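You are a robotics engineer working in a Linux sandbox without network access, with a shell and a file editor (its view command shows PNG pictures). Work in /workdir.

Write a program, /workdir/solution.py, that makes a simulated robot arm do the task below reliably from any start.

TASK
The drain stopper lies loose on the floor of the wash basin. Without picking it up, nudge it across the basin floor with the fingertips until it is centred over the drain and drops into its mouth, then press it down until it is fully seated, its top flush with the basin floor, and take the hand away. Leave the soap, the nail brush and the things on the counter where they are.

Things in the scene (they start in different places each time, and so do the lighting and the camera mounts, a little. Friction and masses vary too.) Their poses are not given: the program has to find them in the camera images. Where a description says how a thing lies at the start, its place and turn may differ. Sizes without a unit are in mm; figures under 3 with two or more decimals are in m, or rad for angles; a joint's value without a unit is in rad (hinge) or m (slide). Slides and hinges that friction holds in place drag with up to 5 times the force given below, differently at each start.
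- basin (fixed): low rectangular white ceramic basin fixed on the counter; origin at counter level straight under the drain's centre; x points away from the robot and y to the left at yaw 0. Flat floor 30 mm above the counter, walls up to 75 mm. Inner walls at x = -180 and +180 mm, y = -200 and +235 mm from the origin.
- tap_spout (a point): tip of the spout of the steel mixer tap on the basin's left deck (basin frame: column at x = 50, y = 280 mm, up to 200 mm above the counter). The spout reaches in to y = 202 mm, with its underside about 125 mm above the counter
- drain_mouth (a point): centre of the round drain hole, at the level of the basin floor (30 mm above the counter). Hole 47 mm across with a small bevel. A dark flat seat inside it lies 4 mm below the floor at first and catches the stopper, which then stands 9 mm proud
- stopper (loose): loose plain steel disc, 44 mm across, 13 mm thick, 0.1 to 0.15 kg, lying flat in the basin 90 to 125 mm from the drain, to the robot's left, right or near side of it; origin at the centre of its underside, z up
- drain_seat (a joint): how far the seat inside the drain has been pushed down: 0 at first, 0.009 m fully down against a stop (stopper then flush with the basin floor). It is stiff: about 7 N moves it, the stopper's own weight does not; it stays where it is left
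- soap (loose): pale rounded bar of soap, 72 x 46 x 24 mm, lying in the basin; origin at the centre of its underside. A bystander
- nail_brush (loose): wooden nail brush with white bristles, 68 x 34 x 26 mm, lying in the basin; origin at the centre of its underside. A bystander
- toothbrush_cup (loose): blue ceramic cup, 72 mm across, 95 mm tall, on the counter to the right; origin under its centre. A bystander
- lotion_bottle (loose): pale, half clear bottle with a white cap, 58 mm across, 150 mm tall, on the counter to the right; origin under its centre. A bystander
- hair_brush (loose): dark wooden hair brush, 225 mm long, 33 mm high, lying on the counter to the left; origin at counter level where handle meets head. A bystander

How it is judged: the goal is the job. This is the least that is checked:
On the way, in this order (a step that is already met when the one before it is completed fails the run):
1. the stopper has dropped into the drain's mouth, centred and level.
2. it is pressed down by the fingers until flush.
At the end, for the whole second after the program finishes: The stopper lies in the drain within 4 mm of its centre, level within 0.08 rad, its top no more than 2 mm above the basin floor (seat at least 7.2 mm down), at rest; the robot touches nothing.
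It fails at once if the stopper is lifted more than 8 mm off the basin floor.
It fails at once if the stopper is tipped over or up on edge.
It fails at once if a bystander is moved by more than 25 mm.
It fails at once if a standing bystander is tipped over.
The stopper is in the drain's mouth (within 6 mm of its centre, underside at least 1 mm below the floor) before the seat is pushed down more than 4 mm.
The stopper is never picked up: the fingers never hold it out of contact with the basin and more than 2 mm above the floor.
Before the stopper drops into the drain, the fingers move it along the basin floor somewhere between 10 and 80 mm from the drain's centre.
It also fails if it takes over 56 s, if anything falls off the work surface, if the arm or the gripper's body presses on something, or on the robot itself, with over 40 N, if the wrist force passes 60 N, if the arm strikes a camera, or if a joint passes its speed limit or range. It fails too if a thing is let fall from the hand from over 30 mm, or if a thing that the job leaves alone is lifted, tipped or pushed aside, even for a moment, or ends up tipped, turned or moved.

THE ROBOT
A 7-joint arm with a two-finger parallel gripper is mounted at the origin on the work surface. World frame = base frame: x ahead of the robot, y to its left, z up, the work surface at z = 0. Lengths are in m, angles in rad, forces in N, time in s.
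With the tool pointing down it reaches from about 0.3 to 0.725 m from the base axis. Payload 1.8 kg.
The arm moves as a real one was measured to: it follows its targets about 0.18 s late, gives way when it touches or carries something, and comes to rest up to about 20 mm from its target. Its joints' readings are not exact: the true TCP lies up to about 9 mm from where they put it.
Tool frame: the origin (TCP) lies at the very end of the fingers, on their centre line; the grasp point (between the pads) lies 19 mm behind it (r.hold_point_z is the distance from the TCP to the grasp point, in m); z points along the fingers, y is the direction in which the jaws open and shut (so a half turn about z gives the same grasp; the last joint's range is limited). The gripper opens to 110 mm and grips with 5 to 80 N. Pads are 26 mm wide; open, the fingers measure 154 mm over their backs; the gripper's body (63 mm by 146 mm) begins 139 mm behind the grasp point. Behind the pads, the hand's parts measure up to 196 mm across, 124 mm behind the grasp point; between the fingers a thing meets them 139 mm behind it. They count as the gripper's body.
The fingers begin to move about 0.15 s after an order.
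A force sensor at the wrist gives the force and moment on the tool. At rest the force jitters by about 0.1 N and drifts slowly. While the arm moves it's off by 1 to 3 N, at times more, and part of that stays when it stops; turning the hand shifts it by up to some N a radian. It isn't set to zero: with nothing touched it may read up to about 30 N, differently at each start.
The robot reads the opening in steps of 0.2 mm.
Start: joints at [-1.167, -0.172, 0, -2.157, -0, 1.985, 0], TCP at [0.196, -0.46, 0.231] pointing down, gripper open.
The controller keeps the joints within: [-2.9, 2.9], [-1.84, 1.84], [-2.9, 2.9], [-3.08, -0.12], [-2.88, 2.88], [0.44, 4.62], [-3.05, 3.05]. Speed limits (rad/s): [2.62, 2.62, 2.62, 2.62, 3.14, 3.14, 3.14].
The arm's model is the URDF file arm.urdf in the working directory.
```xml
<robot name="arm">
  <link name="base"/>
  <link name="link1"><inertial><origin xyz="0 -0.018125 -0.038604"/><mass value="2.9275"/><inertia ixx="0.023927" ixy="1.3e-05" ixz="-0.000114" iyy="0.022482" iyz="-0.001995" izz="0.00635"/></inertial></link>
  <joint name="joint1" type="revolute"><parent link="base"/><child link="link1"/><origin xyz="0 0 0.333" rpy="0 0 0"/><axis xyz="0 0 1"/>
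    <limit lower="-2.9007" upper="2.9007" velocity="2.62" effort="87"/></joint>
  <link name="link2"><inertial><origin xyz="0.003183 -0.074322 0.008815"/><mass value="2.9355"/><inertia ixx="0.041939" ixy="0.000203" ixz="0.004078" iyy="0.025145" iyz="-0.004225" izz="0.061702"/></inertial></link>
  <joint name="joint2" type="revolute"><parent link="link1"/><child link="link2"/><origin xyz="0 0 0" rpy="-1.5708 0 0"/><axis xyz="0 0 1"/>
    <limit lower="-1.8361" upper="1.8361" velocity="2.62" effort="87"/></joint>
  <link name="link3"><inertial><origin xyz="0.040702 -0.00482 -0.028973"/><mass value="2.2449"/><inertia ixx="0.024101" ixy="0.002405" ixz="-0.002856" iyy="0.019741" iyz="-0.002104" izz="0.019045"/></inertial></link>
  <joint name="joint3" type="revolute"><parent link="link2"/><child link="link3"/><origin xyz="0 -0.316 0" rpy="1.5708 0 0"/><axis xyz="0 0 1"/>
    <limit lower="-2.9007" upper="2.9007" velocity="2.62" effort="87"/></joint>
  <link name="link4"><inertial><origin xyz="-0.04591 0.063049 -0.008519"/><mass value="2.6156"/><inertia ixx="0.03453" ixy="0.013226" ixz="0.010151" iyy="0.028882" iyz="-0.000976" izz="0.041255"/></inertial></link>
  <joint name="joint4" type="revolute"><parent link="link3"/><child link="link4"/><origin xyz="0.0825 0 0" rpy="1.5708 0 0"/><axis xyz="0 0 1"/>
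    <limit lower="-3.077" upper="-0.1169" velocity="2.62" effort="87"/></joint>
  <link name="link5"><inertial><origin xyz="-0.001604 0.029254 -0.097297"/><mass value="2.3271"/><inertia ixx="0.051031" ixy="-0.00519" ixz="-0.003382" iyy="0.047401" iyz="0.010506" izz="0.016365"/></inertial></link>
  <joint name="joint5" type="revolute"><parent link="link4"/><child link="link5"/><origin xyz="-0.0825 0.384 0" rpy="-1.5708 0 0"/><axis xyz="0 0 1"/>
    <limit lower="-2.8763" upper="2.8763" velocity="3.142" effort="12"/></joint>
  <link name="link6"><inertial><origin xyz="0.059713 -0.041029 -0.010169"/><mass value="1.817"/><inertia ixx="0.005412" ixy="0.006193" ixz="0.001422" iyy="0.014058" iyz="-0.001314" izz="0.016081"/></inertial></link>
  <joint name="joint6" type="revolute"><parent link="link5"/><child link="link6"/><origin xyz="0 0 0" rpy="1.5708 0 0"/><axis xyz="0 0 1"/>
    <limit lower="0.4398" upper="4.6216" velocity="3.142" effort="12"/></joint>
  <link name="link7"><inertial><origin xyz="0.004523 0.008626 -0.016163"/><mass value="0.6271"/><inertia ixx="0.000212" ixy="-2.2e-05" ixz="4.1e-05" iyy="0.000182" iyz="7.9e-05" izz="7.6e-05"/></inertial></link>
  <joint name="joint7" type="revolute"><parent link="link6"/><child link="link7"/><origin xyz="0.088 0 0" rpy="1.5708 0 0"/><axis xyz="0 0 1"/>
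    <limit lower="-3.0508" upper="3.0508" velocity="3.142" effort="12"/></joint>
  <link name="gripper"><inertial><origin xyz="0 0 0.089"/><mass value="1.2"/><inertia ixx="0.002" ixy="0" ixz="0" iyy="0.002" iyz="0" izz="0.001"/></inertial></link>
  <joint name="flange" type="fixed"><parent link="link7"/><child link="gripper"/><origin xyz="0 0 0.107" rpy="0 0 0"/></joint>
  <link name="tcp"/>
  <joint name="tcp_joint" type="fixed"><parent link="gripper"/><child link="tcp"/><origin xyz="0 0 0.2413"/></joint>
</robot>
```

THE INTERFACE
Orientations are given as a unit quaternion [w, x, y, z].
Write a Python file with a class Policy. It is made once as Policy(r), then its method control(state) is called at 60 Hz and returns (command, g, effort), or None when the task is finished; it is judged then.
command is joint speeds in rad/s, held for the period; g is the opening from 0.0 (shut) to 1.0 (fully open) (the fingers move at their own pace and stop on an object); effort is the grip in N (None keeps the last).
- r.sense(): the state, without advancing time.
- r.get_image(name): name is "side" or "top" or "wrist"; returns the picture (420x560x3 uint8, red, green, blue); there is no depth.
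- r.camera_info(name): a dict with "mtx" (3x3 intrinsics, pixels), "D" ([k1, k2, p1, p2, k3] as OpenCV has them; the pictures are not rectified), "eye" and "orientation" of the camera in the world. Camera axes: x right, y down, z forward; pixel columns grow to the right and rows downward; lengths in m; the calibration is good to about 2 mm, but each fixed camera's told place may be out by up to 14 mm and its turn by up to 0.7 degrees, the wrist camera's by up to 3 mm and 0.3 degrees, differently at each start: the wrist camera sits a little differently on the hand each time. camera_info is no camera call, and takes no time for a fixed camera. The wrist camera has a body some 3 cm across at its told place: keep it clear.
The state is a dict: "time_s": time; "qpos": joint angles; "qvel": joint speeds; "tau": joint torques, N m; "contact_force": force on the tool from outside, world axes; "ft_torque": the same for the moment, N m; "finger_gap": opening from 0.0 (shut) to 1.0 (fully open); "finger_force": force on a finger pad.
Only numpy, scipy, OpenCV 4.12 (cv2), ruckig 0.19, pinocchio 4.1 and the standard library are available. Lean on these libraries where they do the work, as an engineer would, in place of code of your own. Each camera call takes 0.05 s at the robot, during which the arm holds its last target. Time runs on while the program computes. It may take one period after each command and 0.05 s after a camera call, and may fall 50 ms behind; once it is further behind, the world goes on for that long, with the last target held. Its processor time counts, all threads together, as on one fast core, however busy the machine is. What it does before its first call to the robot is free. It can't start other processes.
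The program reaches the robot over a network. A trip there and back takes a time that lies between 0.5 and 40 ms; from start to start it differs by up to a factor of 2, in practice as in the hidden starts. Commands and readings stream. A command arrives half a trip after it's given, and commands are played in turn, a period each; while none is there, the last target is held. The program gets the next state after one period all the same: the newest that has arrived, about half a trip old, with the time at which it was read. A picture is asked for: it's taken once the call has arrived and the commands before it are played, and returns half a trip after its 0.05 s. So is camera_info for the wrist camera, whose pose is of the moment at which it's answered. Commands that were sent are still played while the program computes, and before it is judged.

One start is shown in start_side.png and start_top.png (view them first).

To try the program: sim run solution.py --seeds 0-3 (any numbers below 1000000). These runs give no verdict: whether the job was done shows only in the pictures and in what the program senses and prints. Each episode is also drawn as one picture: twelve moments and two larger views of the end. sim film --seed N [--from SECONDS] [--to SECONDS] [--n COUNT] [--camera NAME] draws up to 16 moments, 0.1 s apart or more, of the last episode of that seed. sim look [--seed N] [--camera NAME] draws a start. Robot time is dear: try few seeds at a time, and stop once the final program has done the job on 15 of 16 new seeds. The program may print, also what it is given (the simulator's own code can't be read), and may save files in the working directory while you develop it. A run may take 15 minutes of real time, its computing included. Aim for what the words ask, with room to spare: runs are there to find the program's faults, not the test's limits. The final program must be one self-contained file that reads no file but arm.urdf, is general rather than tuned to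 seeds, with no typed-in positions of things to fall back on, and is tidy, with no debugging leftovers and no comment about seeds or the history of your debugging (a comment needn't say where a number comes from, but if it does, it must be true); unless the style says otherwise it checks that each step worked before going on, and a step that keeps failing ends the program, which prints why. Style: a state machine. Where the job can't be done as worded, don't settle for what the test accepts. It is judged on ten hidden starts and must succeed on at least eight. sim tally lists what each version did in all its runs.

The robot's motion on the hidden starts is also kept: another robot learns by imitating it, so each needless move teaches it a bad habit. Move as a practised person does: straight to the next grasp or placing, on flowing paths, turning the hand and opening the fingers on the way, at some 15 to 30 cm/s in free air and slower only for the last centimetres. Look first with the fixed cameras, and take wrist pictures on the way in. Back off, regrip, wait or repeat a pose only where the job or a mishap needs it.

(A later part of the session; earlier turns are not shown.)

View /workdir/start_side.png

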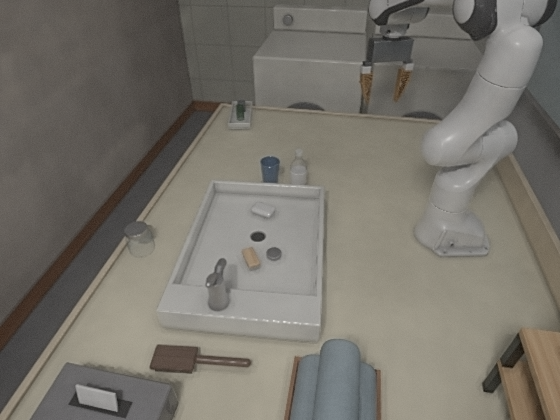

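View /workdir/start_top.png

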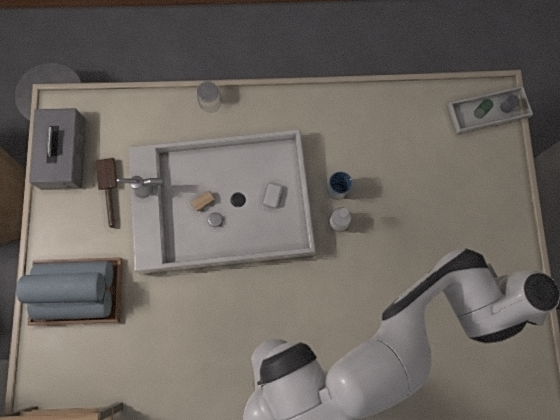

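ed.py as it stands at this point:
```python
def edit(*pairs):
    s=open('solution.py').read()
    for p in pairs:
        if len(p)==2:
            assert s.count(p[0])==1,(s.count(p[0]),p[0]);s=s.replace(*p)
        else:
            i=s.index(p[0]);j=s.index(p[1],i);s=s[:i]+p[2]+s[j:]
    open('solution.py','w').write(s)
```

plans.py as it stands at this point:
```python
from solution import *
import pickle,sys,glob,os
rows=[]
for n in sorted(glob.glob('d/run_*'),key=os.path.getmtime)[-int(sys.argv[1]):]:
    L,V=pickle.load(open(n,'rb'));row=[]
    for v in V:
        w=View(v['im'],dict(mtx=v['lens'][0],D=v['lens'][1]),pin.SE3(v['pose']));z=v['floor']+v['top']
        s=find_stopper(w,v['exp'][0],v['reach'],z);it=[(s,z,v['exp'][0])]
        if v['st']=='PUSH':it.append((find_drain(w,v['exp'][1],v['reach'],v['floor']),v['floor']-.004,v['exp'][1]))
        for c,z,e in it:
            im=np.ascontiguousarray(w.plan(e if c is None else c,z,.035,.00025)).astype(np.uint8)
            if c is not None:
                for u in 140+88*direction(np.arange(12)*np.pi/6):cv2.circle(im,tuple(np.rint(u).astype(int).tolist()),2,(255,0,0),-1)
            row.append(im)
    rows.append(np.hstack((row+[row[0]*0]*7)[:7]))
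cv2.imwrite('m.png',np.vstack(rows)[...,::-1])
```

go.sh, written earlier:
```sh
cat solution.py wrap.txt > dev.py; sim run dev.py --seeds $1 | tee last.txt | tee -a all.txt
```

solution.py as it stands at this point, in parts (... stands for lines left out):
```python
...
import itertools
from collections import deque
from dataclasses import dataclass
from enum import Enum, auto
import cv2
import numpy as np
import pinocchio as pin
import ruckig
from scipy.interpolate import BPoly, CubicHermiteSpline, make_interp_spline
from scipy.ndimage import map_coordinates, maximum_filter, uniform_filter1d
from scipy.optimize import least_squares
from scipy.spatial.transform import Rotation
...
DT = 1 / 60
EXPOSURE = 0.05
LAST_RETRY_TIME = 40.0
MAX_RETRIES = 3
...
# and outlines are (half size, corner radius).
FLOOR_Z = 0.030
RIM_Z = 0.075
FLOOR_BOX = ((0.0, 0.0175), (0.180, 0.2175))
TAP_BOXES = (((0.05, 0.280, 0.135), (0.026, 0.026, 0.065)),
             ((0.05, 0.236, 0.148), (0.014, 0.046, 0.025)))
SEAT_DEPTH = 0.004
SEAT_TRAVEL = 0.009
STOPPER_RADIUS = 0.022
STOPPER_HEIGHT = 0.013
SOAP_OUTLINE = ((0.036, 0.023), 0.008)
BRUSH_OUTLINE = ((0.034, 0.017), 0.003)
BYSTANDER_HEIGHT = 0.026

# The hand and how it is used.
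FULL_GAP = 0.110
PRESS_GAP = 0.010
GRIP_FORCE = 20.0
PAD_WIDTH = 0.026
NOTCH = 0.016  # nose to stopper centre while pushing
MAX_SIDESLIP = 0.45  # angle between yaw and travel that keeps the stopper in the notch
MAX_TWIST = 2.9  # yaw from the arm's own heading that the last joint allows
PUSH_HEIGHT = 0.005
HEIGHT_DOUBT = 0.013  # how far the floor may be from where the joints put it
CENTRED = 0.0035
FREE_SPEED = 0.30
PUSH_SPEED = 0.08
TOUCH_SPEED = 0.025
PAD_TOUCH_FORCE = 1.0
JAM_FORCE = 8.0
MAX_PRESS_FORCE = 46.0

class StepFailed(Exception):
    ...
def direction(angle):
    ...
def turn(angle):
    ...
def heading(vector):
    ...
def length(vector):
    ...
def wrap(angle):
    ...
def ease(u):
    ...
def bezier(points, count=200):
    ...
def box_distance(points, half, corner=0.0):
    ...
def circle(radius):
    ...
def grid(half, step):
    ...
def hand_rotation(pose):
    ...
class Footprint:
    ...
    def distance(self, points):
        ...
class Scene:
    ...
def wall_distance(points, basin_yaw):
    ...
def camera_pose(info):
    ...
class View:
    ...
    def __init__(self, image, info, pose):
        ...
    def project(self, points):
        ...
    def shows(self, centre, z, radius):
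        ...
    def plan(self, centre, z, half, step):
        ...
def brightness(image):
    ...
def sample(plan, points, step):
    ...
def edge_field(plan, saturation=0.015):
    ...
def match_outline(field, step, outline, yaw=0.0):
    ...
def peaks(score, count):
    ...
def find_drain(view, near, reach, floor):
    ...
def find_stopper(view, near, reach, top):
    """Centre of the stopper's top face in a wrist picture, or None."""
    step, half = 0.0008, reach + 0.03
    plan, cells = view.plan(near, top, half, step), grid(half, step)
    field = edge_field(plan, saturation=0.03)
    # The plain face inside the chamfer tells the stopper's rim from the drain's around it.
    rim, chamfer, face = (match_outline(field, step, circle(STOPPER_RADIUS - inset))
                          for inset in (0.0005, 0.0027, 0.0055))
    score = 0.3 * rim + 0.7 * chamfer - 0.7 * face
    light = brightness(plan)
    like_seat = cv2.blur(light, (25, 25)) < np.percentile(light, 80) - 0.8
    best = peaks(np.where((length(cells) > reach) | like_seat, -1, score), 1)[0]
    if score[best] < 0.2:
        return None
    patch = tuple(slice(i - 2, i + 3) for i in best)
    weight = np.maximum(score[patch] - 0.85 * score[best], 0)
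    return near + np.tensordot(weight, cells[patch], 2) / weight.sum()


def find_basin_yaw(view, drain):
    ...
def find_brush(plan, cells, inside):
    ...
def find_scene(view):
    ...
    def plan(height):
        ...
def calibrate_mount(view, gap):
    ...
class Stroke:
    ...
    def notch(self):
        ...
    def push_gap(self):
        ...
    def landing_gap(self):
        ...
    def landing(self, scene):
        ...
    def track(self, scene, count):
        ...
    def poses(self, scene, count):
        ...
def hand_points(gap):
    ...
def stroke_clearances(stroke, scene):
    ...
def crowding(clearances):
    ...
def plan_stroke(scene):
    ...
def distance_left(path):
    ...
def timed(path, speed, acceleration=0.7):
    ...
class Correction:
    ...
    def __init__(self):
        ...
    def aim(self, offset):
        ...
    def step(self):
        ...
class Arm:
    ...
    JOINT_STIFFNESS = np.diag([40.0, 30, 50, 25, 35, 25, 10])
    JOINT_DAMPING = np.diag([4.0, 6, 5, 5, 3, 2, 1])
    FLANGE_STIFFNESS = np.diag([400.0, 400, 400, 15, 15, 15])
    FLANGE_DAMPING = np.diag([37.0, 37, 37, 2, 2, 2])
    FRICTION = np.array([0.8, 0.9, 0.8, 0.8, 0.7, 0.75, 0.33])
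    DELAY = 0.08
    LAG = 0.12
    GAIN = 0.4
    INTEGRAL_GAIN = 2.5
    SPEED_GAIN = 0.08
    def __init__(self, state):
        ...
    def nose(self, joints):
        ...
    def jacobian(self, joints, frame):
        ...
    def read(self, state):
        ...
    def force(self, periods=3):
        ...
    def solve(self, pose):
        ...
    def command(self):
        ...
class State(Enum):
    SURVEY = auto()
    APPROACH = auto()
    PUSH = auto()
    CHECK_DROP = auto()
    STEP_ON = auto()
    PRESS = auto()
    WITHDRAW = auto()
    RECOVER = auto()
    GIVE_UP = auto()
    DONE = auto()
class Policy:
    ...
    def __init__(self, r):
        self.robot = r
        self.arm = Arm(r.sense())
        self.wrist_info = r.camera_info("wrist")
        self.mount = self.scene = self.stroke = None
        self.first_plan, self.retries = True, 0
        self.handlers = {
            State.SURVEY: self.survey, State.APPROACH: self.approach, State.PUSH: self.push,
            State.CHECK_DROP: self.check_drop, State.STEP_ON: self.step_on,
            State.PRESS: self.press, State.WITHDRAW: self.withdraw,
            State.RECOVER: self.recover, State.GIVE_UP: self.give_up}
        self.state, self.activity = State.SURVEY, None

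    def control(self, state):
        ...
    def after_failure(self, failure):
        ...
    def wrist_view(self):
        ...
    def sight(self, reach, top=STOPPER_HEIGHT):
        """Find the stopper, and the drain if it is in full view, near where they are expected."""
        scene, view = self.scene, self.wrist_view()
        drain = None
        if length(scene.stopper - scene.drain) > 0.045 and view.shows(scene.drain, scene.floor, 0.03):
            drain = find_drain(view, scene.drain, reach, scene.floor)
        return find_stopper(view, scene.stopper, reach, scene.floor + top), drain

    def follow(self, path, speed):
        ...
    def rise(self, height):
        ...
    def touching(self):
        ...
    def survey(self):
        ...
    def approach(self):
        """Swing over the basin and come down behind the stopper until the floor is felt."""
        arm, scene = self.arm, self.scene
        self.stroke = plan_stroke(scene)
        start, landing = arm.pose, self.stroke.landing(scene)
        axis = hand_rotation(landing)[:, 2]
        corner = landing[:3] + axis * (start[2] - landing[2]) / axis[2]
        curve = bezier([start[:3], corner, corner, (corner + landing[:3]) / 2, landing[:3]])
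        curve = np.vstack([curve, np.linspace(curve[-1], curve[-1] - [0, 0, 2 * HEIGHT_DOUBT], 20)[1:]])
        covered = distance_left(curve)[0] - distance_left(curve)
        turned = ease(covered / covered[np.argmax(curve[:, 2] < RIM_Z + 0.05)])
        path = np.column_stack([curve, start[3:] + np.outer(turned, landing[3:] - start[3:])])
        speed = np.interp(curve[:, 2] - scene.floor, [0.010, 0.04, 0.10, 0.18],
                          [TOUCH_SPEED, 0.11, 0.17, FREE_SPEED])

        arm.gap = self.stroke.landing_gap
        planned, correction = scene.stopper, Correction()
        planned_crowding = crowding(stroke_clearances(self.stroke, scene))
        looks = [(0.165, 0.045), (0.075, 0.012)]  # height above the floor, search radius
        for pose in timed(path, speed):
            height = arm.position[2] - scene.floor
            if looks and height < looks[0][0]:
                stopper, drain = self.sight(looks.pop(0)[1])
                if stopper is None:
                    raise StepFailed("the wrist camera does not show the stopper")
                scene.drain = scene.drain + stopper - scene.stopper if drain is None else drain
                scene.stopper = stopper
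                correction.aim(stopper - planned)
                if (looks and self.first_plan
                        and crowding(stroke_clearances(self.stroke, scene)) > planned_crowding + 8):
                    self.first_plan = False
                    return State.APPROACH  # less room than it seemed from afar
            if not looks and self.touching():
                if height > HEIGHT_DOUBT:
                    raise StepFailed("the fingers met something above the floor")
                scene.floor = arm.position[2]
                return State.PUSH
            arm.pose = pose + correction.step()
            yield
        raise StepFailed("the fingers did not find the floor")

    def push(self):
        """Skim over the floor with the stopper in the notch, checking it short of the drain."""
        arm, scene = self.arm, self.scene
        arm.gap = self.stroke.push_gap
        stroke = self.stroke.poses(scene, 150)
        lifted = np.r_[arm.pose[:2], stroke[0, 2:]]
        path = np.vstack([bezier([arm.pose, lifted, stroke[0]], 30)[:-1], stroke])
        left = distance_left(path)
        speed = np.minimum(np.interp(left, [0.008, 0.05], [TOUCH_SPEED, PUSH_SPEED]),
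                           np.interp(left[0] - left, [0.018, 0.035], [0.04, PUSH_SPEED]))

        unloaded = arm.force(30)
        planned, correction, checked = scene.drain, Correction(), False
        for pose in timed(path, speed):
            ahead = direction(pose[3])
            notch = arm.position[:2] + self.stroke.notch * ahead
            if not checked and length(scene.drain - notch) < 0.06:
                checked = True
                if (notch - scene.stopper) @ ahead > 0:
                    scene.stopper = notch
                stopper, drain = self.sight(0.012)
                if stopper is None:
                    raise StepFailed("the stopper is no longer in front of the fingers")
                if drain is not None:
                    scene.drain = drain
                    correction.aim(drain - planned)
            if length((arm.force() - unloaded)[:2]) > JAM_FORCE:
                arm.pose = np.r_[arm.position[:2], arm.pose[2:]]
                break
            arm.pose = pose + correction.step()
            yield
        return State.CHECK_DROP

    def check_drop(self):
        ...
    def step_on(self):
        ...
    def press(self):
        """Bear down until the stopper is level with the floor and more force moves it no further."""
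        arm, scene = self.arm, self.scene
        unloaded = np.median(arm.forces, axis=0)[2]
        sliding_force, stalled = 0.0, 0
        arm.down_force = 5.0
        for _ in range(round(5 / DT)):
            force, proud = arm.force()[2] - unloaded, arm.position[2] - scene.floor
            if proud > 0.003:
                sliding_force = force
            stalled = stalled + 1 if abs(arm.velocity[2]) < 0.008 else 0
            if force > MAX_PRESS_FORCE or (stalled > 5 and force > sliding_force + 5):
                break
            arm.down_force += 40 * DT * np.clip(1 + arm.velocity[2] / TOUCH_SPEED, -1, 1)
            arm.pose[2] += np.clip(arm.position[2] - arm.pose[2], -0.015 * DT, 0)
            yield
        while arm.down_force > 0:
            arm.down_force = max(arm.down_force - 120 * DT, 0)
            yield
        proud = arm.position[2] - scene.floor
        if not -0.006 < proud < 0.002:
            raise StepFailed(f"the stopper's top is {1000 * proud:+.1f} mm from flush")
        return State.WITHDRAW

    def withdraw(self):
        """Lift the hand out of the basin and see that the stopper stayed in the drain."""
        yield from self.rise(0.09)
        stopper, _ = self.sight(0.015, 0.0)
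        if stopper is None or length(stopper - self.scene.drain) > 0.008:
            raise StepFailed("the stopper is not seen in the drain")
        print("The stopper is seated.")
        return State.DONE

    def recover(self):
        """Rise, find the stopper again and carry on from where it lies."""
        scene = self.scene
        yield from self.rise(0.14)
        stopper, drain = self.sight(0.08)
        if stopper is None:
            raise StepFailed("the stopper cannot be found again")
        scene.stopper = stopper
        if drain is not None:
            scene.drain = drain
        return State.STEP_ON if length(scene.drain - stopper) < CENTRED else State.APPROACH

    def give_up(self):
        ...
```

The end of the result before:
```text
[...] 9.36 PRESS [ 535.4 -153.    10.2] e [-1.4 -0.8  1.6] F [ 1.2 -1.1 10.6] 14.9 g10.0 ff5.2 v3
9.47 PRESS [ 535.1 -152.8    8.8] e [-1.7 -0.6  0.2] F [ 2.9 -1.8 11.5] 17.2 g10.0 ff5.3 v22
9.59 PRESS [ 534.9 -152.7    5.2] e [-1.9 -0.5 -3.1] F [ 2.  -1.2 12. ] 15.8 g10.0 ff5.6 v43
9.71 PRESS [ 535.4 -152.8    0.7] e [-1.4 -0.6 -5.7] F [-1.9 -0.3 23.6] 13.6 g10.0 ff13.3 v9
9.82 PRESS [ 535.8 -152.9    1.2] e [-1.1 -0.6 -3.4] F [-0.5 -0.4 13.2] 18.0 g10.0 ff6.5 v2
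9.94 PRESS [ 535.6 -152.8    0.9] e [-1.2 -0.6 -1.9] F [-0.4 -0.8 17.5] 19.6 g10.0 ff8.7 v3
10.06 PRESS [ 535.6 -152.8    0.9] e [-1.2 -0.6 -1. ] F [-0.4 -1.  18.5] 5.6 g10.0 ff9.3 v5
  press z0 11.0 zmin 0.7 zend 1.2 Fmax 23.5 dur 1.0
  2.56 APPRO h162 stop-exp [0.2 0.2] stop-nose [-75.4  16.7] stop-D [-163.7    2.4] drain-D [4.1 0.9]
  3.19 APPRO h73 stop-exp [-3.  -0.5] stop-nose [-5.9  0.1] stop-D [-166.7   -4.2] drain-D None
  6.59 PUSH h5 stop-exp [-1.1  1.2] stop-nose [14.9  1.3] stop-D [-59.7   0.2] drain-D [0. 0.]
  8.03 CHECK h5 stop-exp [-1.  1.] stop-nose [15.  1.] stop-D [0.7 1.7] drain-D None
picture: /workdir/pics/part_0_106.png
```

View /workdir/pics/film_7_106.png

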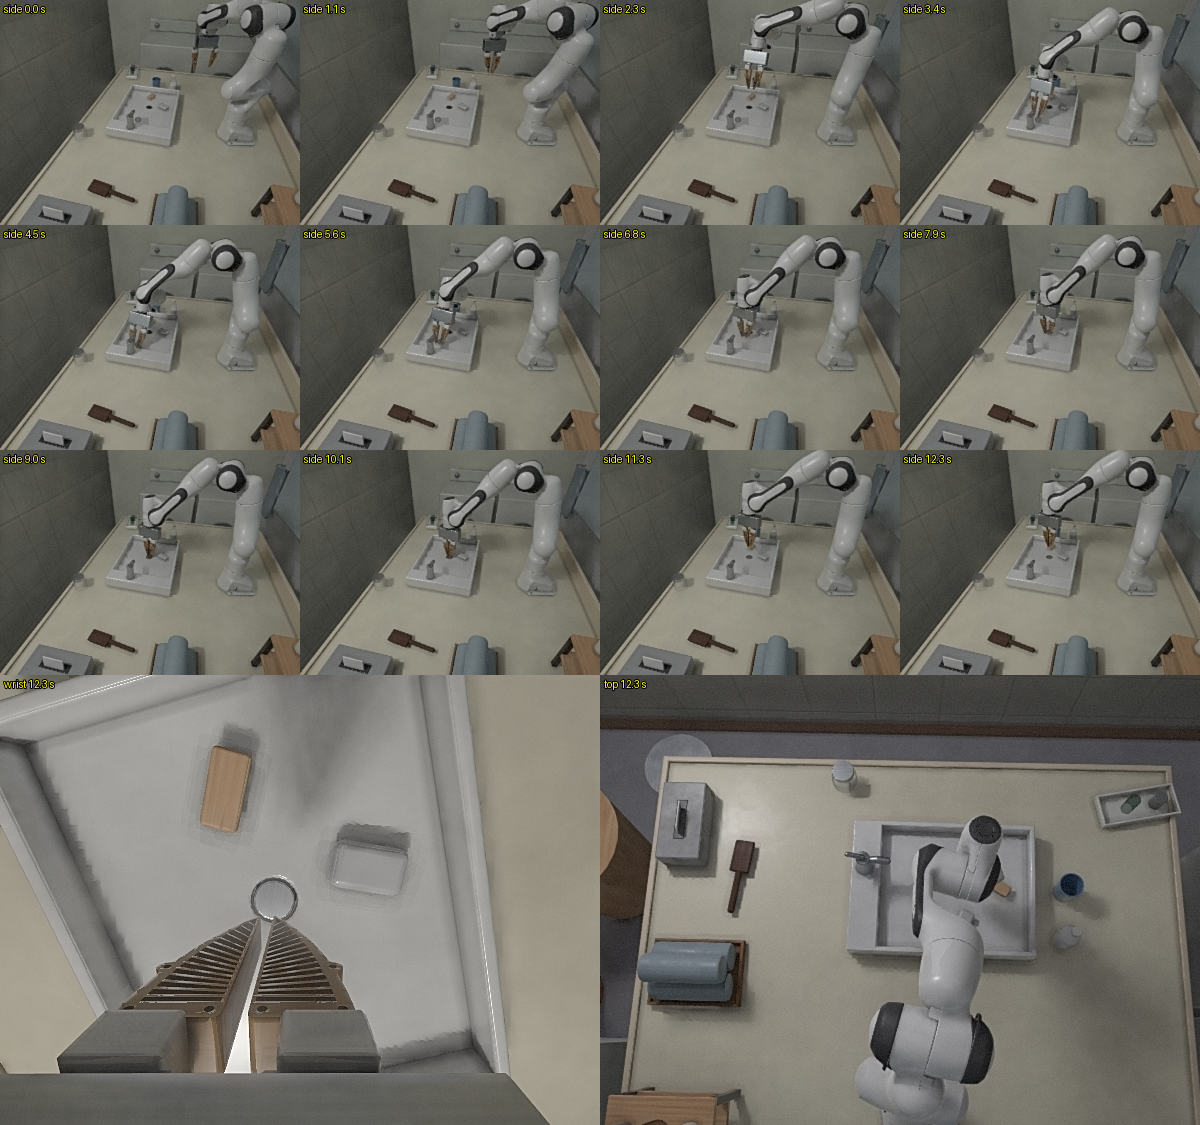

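```bash
cd /workdir; python3 - <<'E'
from ed import edit
edit(("        sliding_force, stalled = 0.0, 0\n","""        if self.flush_z is None:
            self.flush_z = np.clip(arm.position[2] - SEAT_TRAVEL, scene.floor - 0.003, scene.floor + 0.003)
        sliding_force, stalled = 0.0, 0
"""),
("arm.force()[2] - unloaded, arm.position[2] - scene.floor","arm.force()[2] - unloaded, arm.position[2] - self.flush_z"),
("            if proud > 0.003:\n","            if proud > 0.001:\n"),
("        proud = arm.position[2] - scene.floor\n        if not -0.006 < proud < 0.002:","        proud = arm.position[2] - self.flush_z\n        if not -0.005 < proud < 0.0005:"),
("self.mount = self.scene = self.stroke = None","self.mount = self.scene = self.stroke = self.flush_z = None"),
("        return State.STEP_ON if length(scene.drain - stopper) < CENTRED else State.APPROACH","""        if length(scene.drain - stopper) < (CENTRED if self.flush_z is None else STILL_IN):
            return State.STEP_ON
        self.flush_z = None
        return State.APPROACH"""),
("self.scene.drain) > 0.008:","self.scene.drain) > STILL_IN:"),
("CENTRED = 0.0035\n","CENTRED = 0.0035  # seen this near the drain's centre, the stopper is in its mouth\nSTILL_IN = 0.008  # the same for a pressed stopper, seen from higher up\n"),
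('''                if stopper is None:
                    raise StepFailed("the wrist camera does not show the stopper")
''','''                if stopper is None and looks and drain is not None:
                    stopper = scene.stopper + drain - scene.drain
                if stopper is None:
                    raise StepFailed("the wrist camera does not show the stopper")
'''))
s=open('show.py').read()
s=s.replace("    D=V[-1]","""    A=[l for l in L if l['st']=='APPROACH'];U=[l for l in L if l['st']=='PUSH'];Q=np.array([l['qpos'] for l in L])
    if U:print('  approach ff %.1f push ff %.1f h %.1f..%.1f jointmargin %.2f'%(max(l['finger_force'] for l in A[:-4]),max(l['finger_force'] for l in U[20:]),min(l['pos'][2]-fl for l in U[25:])*1e3,max(l['pos'][2]-fl for l in U)*1e3,min((Q-a.model.lowerPositionLimit).min(),(a.model.upperPositionLimit-Q).min())))
    D=V[-1]""");open('show.py','w').write(s)
E
sh go.sh 13,51,67,91,126 | grep -v drawn; python3 show.py 0; python3 plans.py 5
```

View /workdir/m.png

```text
seed 13: ran (13.15 s, 0.81 s of it while the program computed)
  peaks (forces smoothed over 0.04 s; joint_speed as a share of its limit): {'wrist_N': 20.89, 'joint_speed': 0.55}
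  printed:
    The stopper is seated.
    Stroke(first_yaw=np.float64(0.13390305134172553), last_yaw=np.float64(1.0521402629700338), lean=np.float64(0.6), bow=np.float64(-0.021), standoff=np.float64(0.026)) 4 d/run_419630.pkl
seed 51: ran (12.06 s, 0.19 s of it while the program computed)
  peaks (forces smoothed over 0.04 s; joint_speed as a share of its limit): {'wrist_N': 20.71, 'joint_speed': 0.29}
  printed:
    The stopper is seated.
    Stroke(first_yaw=np.float64(-1.2577384173858575), last_yaw=np.float64(-0.8968579712347857), lean=np.float64(0.0), bow=np.float64(-0.021), standoff=np.float64(0.026)) 4 d/run_211789.pkl
seed 67: ran (10.43 s, 0.2 s of it while the program computed)
  peaks (forces smoothed over 0.04 s; joint_speed as a share of its limit): {'wrist_N': 19.63, 'joint_speed': 0.65}
  printed:
    The stopper is seated.
    Stroke(first_yaw=np.float64(-2.9516043656710775), last_yaw=np.float64(-2.9516043656710775), lean=np.float64(0.0), bow=np.float64(0.0), standoff=np.float64(0.026)) 4 d/run_215318.pkl
seed 91: ran (11.85 s, 0.2 s of it while the program computed)
  peaks (forces smoothed over 0.04 s; joint_speed as a share of its limit): {'wrist_N': 18.94, 'joint_speed': 0.47}
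  printed:
    The stopper is seated.
    Stroke(first_yaw=np.float64(2.8015208087110013), last_yaw=np.float64(2.8865208087110013), lean=np.float64(0.0), bow=np.float64(0.0), standoff=np.float64(0.026)) 4 d/run_106320.pkl
seed 126: ran (13.27 s, 0.56 s of it while the program computed)
  peaks (forces smoothed over 0.04 s; joint_speed as a share of its limit): {'wrist_N': 20.56, 'joint_speed': 0.31}
  printed:
    The stopper is seated.
    Stroke(first_yaw=np.float64(-1.0065281379369648), last_yaw=np.float64(-1.0065281379369648), lean=np.float64(0.3), bow=np.float64(-0.014), standoff=np.float64(0.013999999999999999)) 4 d/run_294655.pkl
5 run
d/run_419630.pkl floor 30.5
  press z0 11.9 zmin 1.5 zend 2.1 Fmax 23.7 dur 1.1
  approach ff 0.0 push ff 0.6 h 4.7..6.9 jointmargin 0.75
  3.02 APPRO h163 stop-exp [ -8.9 -10.7] stop-nose [-64.1   1.6] stop-D [-114.  -134.7] drain-D [-0.8 -3.3]
  3.51 APPRO h74 stop-exp [-0.6  2.4] stop-nose [-17.4   0.8] stop-D [-122.2 -125.6] drain-D None
  7.39 PUSH h5 stop-exp [-2.  -0.3] stop-nose [13.9  0.4] stop-D [-58.8 -23.8] drain-D [0. 0.]
  8.83 CHECK h5 stop-exp [-1.7 -0.6] stop-nose [14.3 -0.6] stop-D [-0.2 -0.1] drain-D None
  11.85 WITHD h93 stop-exp [-1.1 -1.6] stop-nose [-13.7  -2.5] stop-D [-1.3 -1.7] drain-D None
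d/run_211789.pkl floor 32.8
  press z0 9.6 zmin -0.8 zend -0.2 Fmax 22.0 dur 1.1
  approach ff 0.0 push ff 0.2 h 3.3..5.5 jointmargin 0.59
  2.51 APPRO h161 stop-exp [22.  -0.1] stop-nose [26.8 24.1] stop-D [-156.3  -32.7] drain-D None
  3.06 APPRO h71 stop-exp [-2.2  0.5] stop-nose [26.   1.3] stop-D [-158.4  -32.8] drain-D None
  6.21 PUSH h5 stop-exp [0.1 1.4] stop-nose [16.1  1.7] stop-D [-56.  -14.9] drain-D [0. 0.]
  7.64 CHECK h5 stop-exp [ 1.6 -0.9] stop-nose [17.6 -0.9] stop-D [ 2.7 -0.4] drain-D None
  10.76 WITHD h93 stop-exp [-0.1 -2.5] stop-nose [-11.6  -2.3] stop-D [ 2.6 -2.9] drain-D None
d/run_215318.pkl floor 33.8
  press z0 8.2 zmin -2.1 zend -1.4 Fmax 25.0 dur 1.1
  approach ff 0.0 push ff 0.3 h 2.5..5.2 jointmargin 0.30
  2.35 APPRO h160 stop-exp [ 3.  14.8] stop-nose [3.7 0.5] stop-D [-60.6   8.6] drain-D [-1.3  1.6]
  2.90 APPRO h69 stop-exp [4.3 1.8] stop-nose [30.6  2.5] stop-D [-56.8   5.4] drain-D [-0.8  1.1]
  4.40 PUSH h3 stop-exp [ 1.9 -1.4] stop-nose [21.5 -1.6] stop-D [-54.9   4.5] drain-D [0. 0.]
  5.97 CHECK h5 stop-exp [-0.4  0. ] stop-nose [15.6  0. ] stop-D [ 0.5 -0.2] drain-D None
  9.13 WITHD h93 stop-exp [-1.5  2.3] stop-nose [-15.1   2.3] stop-D [-1.  2.] drain-D None
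d/run_106320.pkl floor 34.6
  press z0 7.9 zmin -2.5 zend -1.9 Fmax 23.2 dur 1.0
  approach ff 0.0 push ff 0.2 h 2.2..5.1 jointmargin 0.13
  3.15 APPRO h160 stop-exp [-19.8  10.1] stop-nose [-10.8 -27.6] stop-D [-89.7 -54. ] drain-D [-1.8  2.4]
  3.72 APPRO h70 stop-exp [ 1.2 -1.5] stop-nose [27.8 -1.9] stop-D [-94.9 -43. ] drain-D [0.5 2. ]
  6.00 PUSH h4 stop-exp [0.  0.6] stop-nose [16.   0.8] stop-D [-53.  -21.2] drain-D [0. 0.]
  7.40 CHECK h5 stop-exp [1.  0.2] stop-nose [17.   0.2] stop-D [1.8 0.2] drain-D None
  10.55 WITHD h93 stop-exp [-4.3  0.6] stop-nose [-16.7   0.8] stop-D [-2.4  0.7] drain-D None
d/run_294655.pkl floor 30.8
  press z0 11.0 zmin 0.4 zend 1.2 Fmax 26.1 dur 1.1
  approach ff 0.0 push ff 0.3 h 3.9..5.5 jointmargin 0.42
  3.38 APPRO h163 stop-exp [ 4.9 12. ] stop-nose [-58.1  43. ] stop-D [-185.5    3. ] drain-D None
  3.99 APPRO h73 stop-exp [-2.   0.4] stop-nose [-6.  -0.1] stop-D [-187.5    4.4] drain-D None
  7.51 PUSH h5 stop-exp [-1.5 -0.1] stop-nose [10.5 -0. ] stop-D [-59.9  -8.1] drain-D [0. 0.]
  8.94 CHECK h5 stop-exp [-1.3 -0.3] stop-nose [10.7 -0.3] stop-D [0.1 0.3] drain-D None
  11.97 WITHD h94 stop-exp [ 1.7 -1.1] stop-nose [-10.8  -0.1] stop-D [ 1.8 -0.8] drain-D None
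```

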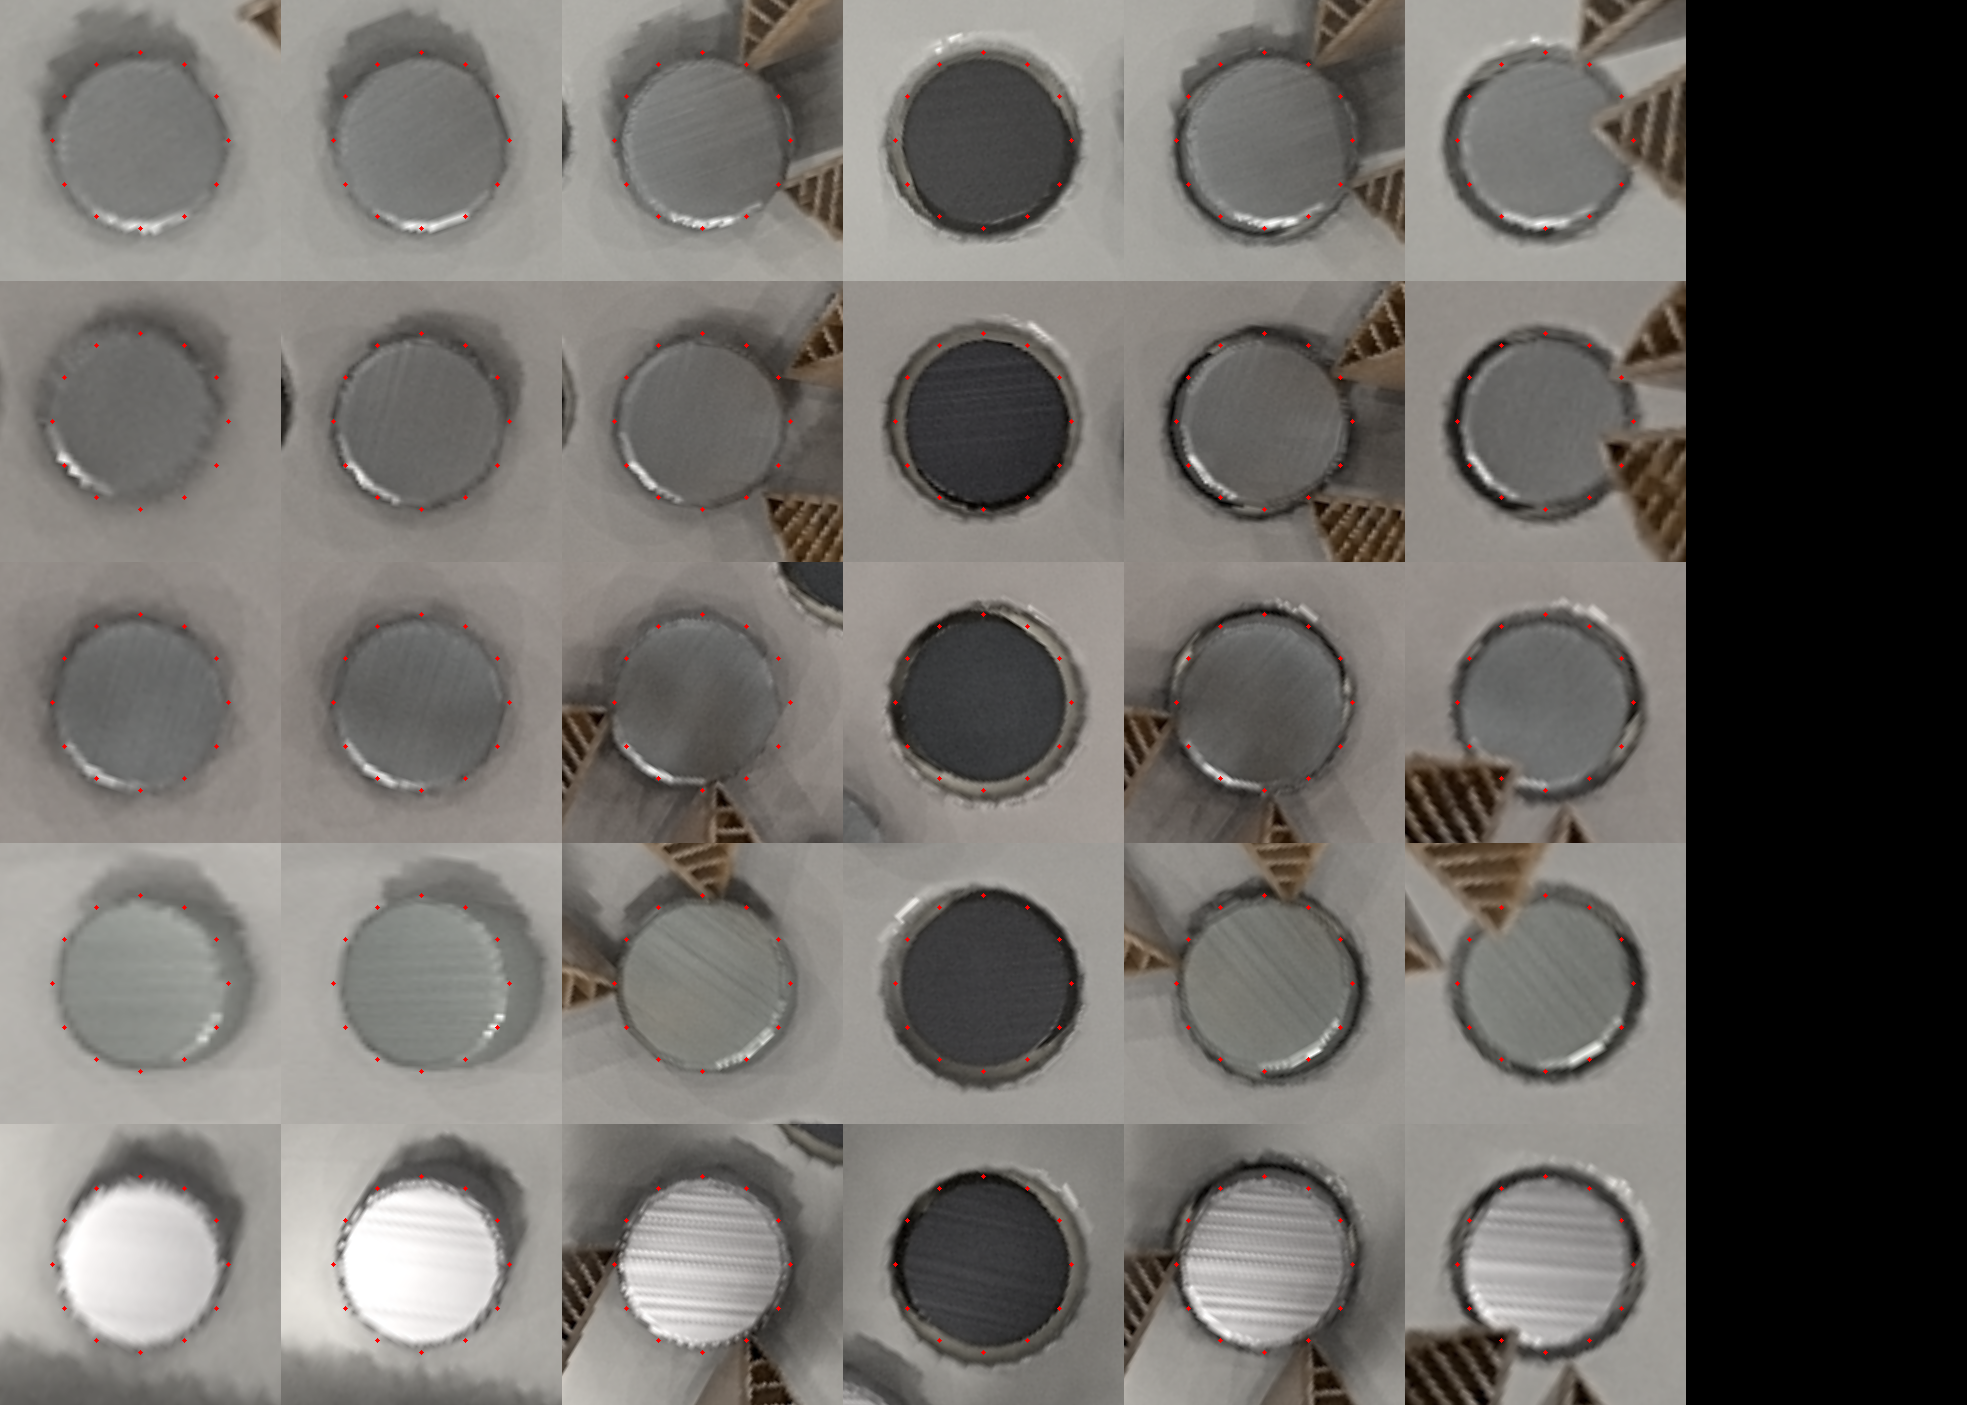

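```bash
cd /workdir; cat > margins.py <<'E'
import solution as S
from solution import *
import pickle,glob,os
op=S.peaks;last=[0]
def pk(s,c):last[0]=s;return op(s,c)
S.peaks=pk
for n in sorted(glob.glob('d/run_*'),key=os.path.getmtime):
    L,V=pickle.load(open(n,'rb'));o=''
    for v in V:
        w=View(v['im'],dict(mtx=v['lens'][0],D=v['lens'][1]),pin.SE3(v['pose']));z=v['floor']+v['top']
        s=find_stopper(w,v['exp'][0],v['reach'],z);sc=last[0];g=grid(v['reach']+.03,.0008);b=op(sc,1)[0];l=brightness(w.plan(v['exp'][0],z,v['reach']+.03,.0008))
        o+=' | %.2f/%.2f d%+.2f'%(sc.max(),sc[length(g-g[b])>.006].max(),cv2.blur(l,(25,25))[b]-np.percentile(l,80))
    print(o)
E
python3 margins.py
python3 - <<'E'
from ed import edit
edit(("            self.flush_z = np.clip(arm.position[2] - SEAT_TRAVEL, scene.floor - 0.003, scene.floor + 0.003)","            self.flush_z = scene.floor + np.clip(arm.position[2] - SEAT_TRAVEL - scene.floor, -0.004, 0.004)"),
("sliding_force, stalled = 0.0, 0","sliding_force, stalled = SEAT_FORCE, 0"),("sliding_force = force\n","sliding_force = max(force, SEAT_FORCE)\n"),
("SEAT_TRAVEL = 0.009\n","SEAT_TRAVEL = 0.009\nSEAT_FORCE = 7.0\n"),("not -0.005 < proud","not -0.007 < proud"))
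E
cat solution.py wrap.txt > fault.py; cat >> fault.py <<'E'
_aim=Correction.aim;_n=[0]
def _bad(s,o):
    _n[0]+=1;_aim(s,o+([.013,0] if _n[0]==3 else [0,0]))
Correction.aim=_bad
E
sim run fault.py --seeds 38 | tee last.txt; python3 show.py 0
```

View /workdir/m.png

```text
 | 0.52/0.29 d-0.29 | 0.57/0.20 d-0.27 | 0.56/0.19 d-0.30 | 0.68/0.26 d-0.28 | 0.62/0.31 d-0.27 | 0.55/0.23 d-0.30
 | 0.38/0.20 d-0.21 | 0.37/0.21 d-0.25 | 0.35/0.20 d-0.22 | 0.42/0.22 d-0.25 | 0.46/0.22 d-0.23
 | 0.62/0.25 d+0.15 | 0.69/0.21 d+0.06 | 0.49/0.20 d-0.11 | 0.47/0.26 d-0.18 | 0.61/0.22 d-0.09
 | 0.56/0.30 d-0.35 | 0.60/0.22 d-0.36 | 0.55/0.18 d-0.36 | 0.59/0.29 d-0.39 | 0.58/0.25 d-0.37
 | 0.43/0.17 d-0.30 | 0.48/0.26 d-0.32 | 0.48/0.17 d-0.37 | 0.52/0.28 d-0.37 | 0.46/0.22 d-0.31
 | 0.28/0.24 d-0.31 | 0.48/0.25 d-0.33 | 0.50/0.23 d-0.31 | 0.57/0.27 d-0.34 | 0.48/0.24 d-0.30
 | 0.37/0.16 d-0.31 | 0.39/0.19 d-0.39 | 0.32/0.20 d-0.42 | 0.40/0.24 d-0.48 | 0.52/0.22 d-0.30
 | 0.46/0.22 d-0.23 | 0.42/0.21 d-0.25 | 0.53/0.19 d-0.17 | 0.60/0.25 d-0.24 | 0.55/0.24 d-0.24
 | 0.68/0.24 d+0.15 | 0.67/0.26 d+0.11 | 0.66/0.22 d+0.14 | 0.65/0.28 d+0.07 | 0.66/0.25 d+0.04
seed 38: ran (10.77 s, 0.17 s of it while the program computed)
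  peaks (forces smoothed over 0.04 s; joint_speed as a share of its limit): {'wrist_N': 19.99, 'joint_speed': 0.47}
  printed:
    The stopper is seated.
    Stroke(first_yaw=np.float64(1.3948567013423687), last_yaw=np.float64(1.3948567013423687), lean=np.float64(0.0), bow=np.float64(0.0), standoff=np.float64(0.026)) 4 d/run_221378.pkl
seed 38 drawn, picture: /workdir/pics/film_13_38.png
1 run
d/run_221378.pkl floor 33.3
  press z0 8.8 zmin -1.7 zend -1.2 Fmax 23.3 dur 1.1
  approach ff 0.0 push ff 0.4 h 2.2..5.1 jointmargin 0.69
  2.14 APPRO h161 stop-exp [-27.   -0.4] stop-nose [18.3 -5.6] stop-D [-98.4 -15.6] drain-D [-3.9 -0.5]
  2.67 APPRO h70 stop-exp [2.2 0.1] stop-nose [23.5  1.1] stop-D [-97.4   2.7] drain-D [-1.5  0.4]
  4.92 PUSH h5 stop-exp [-1.4 -0. ] stop-nose [14.6  0. ] stop-D [-62.8   1.6] drain-D [0. 0.]
  6.33 CHECK h5 stop-exp [0.7 0.8] stop-nose [16.6  0.8] stop-D [1.1 0.6] drain-D None
  9.47 WITHD h93 stop-exp [-1.4 -0.3] stop-nose [-14.3  -0.5] stop-D [-0.4  0.2] drain-D None
```

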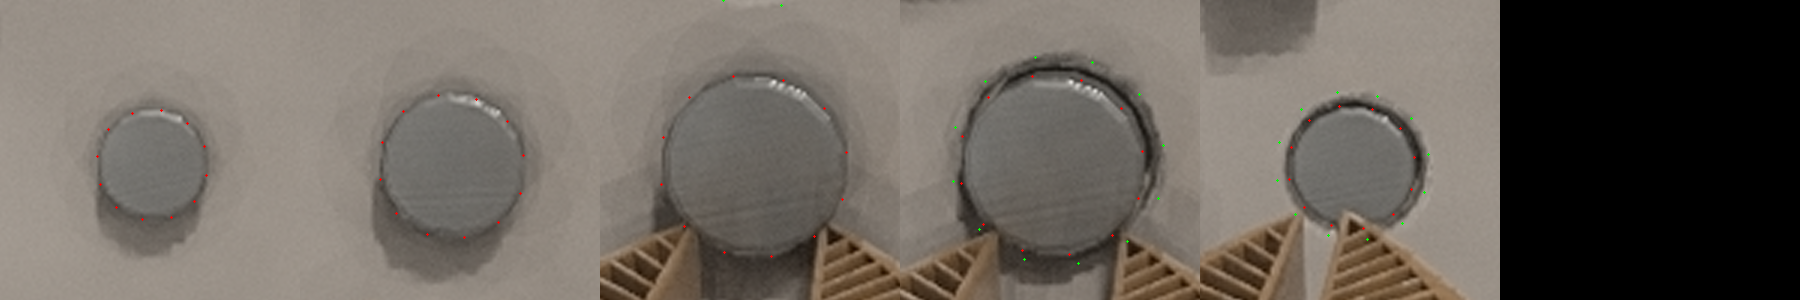

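```bash
cd /workdir; python3 - <<'E'
from ed import edit
edit(("    field = edge_field(plan, saturation=0.03)\n","    field = edge_field(plan, saturation=0.005 / (view.pose.translation[2] - top))  # softer from afar\n"),
("if score[best] < 0.2:","if score[best] < 0.25:"),
("(0.165, 0.045)","(0.165, 0.055)"),
('''        return find_stopper(view, scene.stopper, reach, scene.floor + top), drain
''','''        near = scene.stopper
        if drain is not None and self.state is State.APPROACH:
            # The top camera misplaces the drain and the untouched stopper alike.
            near, reach = near + drain - scene.drain, 0.016
        return find_stopper(view, near, reach, scene.floor + top), drain
'''))
E
python3 margins.py
cat solution.py wrap.txt > fault.py; cat >> fault.py <<'E'
_aim=Correction.aim;_n=[0]
def _bad(s,o):
    _n[0]+=1;_aim(s,o+([.015,0] if _n[0]==5 else [0,0]))
Correction.aim=_bad
E
sim run fault.py --seeds 38 | tee last.txt; python3 show.py 0
```

View /workdir/m.png

```text
 | 0.58/0.32 d-0.29 | 0.62/0.24 d-0.27 | 0.59/0.20 d-0.30 | 0.71/0.27 d-0.28 | 0.64/0.35 d-0.27 | 0.56/0.27 d-0.30
 | 0.54/0.31 d-0.21 | 0.46/0.26 d-0.25 | 0.37/0.22 d-0.22 | 0.45/0.23 d-0.25 | 0.54/0.23 d-0.23
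 | 0.64/0.30 d+0.15 | 0.72/0.25 d+0.06 | 0.53/0.22 d-0.11 | 0.50/0.24 d-0.22 | 0.65/0.24 d-0.09
 | 0.65/0.35 d-0.35 | 0.66/0.26 d-0.36 | 0.57/0.20 d-0.36 | 0.61/0.30 d-0.39 | 0.61/0.28 d-0.37
 | 0.53/0.26 d-0.30 | 0.55/0.28 d-0.32 | 0.50/0.19 d-0.37 | 0.53/0.30 d-0.37 | 0.51/0.24 d-0.32
 | 0.37/0.33 d-0.31 | 0.52/0.30 d-0.33 | 0.52/0.25 d-0.31 | 0.57/0.29 d-0.34 | 0.50/0.28 d-0.30
 | 0.46/0.26 d-0.31 | 0.45/0.26 d-0.39 | 0.35/0.22 d-0.42 | 0.40/0.25 d-0.48 | 0.56/0.26 d-0.30
 | 0.56/0.28 d-0.23 | 0.45/0.23 d-0.25 | 0.56/0.21 d-0.17 | 0.64/0.25 d-0.24 | 0.59/0.27 d-0.24
 | 0.68/0.25 d+0.15 | 0.68/0.27 d+0.11 | 0.68/0.24 d+0.14 | 0.66/0.30 d+0.07 | 0.68/0.28 d+0.04
 | 0.61/0.34 d-0.26 | 0.55/0.26 d-0.26 | 0.52/0.14 d-0.34 | 0.58/0.26 d-0.32 | 0.54/0.27 d-0.29
seed 38: ran (15.7 s, 0.17 s of it while the program computed)
  peaks (forces smoothed over 0.04 s; joint_speed as a share of its limit): {'wrist_N': 20.1, 'joint_speed': 0.47}
  printed:
    CHECK_DROP failed: the stopper has not dropped into the drain. Trying again.
    The stopper is seated.
    Stroke(first_yaw=np.float64(2.4910020238029507), last_yaw=np.float64(2.5760020238029506), lean=np.float64(0.0), bow=np.float64(0.0), standoff=np.float64(0.026)) 4 d/run_221378.pkl
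seed 38 drawn, picture: /workdir/pics/film_14_38.png
1 run
d/run_221378.pkl floor 33.2
  press z0 8.6 zmin -1.6 zend -0.9 Fmax 25.3 dur 1.1
  approach ff 0.0 push ff 3.1 h -0.1..6.2 jointmargin 0.24
  2.14 APPRO h161 stop-exp [-27.   -0.3] stop-nose [18.4 -5.5] stop-D [-100.   -16.1] drain-D [-5.6 -1. ]
  2.67 APPRO h70 stop-exp [ 2. -0.] stop-nose [23.4  0.9] stop-D [-99.2   2.4] drain-D [-3.3  0.2]
  4.88 PUSH h5 stop-exp [-1.5 -0.1] stop-nose [14.5 -0.1] stop-D [-63.9   1. ] drain-D [-1.7 -0.3]
  6.28 CHECK h5 stop-exp [-2.5  0.9] stop-nose [13.5  0.9] stop-D [ -1.3 -14.4] drain-D None
  7.37 RECOV h143 stop-exp [-1.6 -1.8] stop-nose [11.3 -3. ] stop-D [ -2.9 -16.3] drain-D None
  7.42 APPRO h143 stop-exp [0. 0.] stop-nose [11.4 -2.9] stop-D [ -2.9 -16.2] drain-D None
  8.78 APPRO h74 stop-exp [ 0.9 -1.4] stop-nose [26.7 -2.6] stop-D [-15.   -5.9] drain-D None
  10.02 PUSH h-0 stop-exp [ 1.4 -0.9] stop-nose [27.9 -0.7] stop-D [-13.4  -7.1] drain-D None
  11.25 CHECK h4 stop-exp [0.8 1. ] stop-nose [16.8  1. ] stop-D [1.4 1.3] drain-D None
  14.40 WITHD h93 stop-exp [-3.5  1.2] stop-nose [-16.1   1.4] stop-D [-2.1  2.5] drain-D None
```

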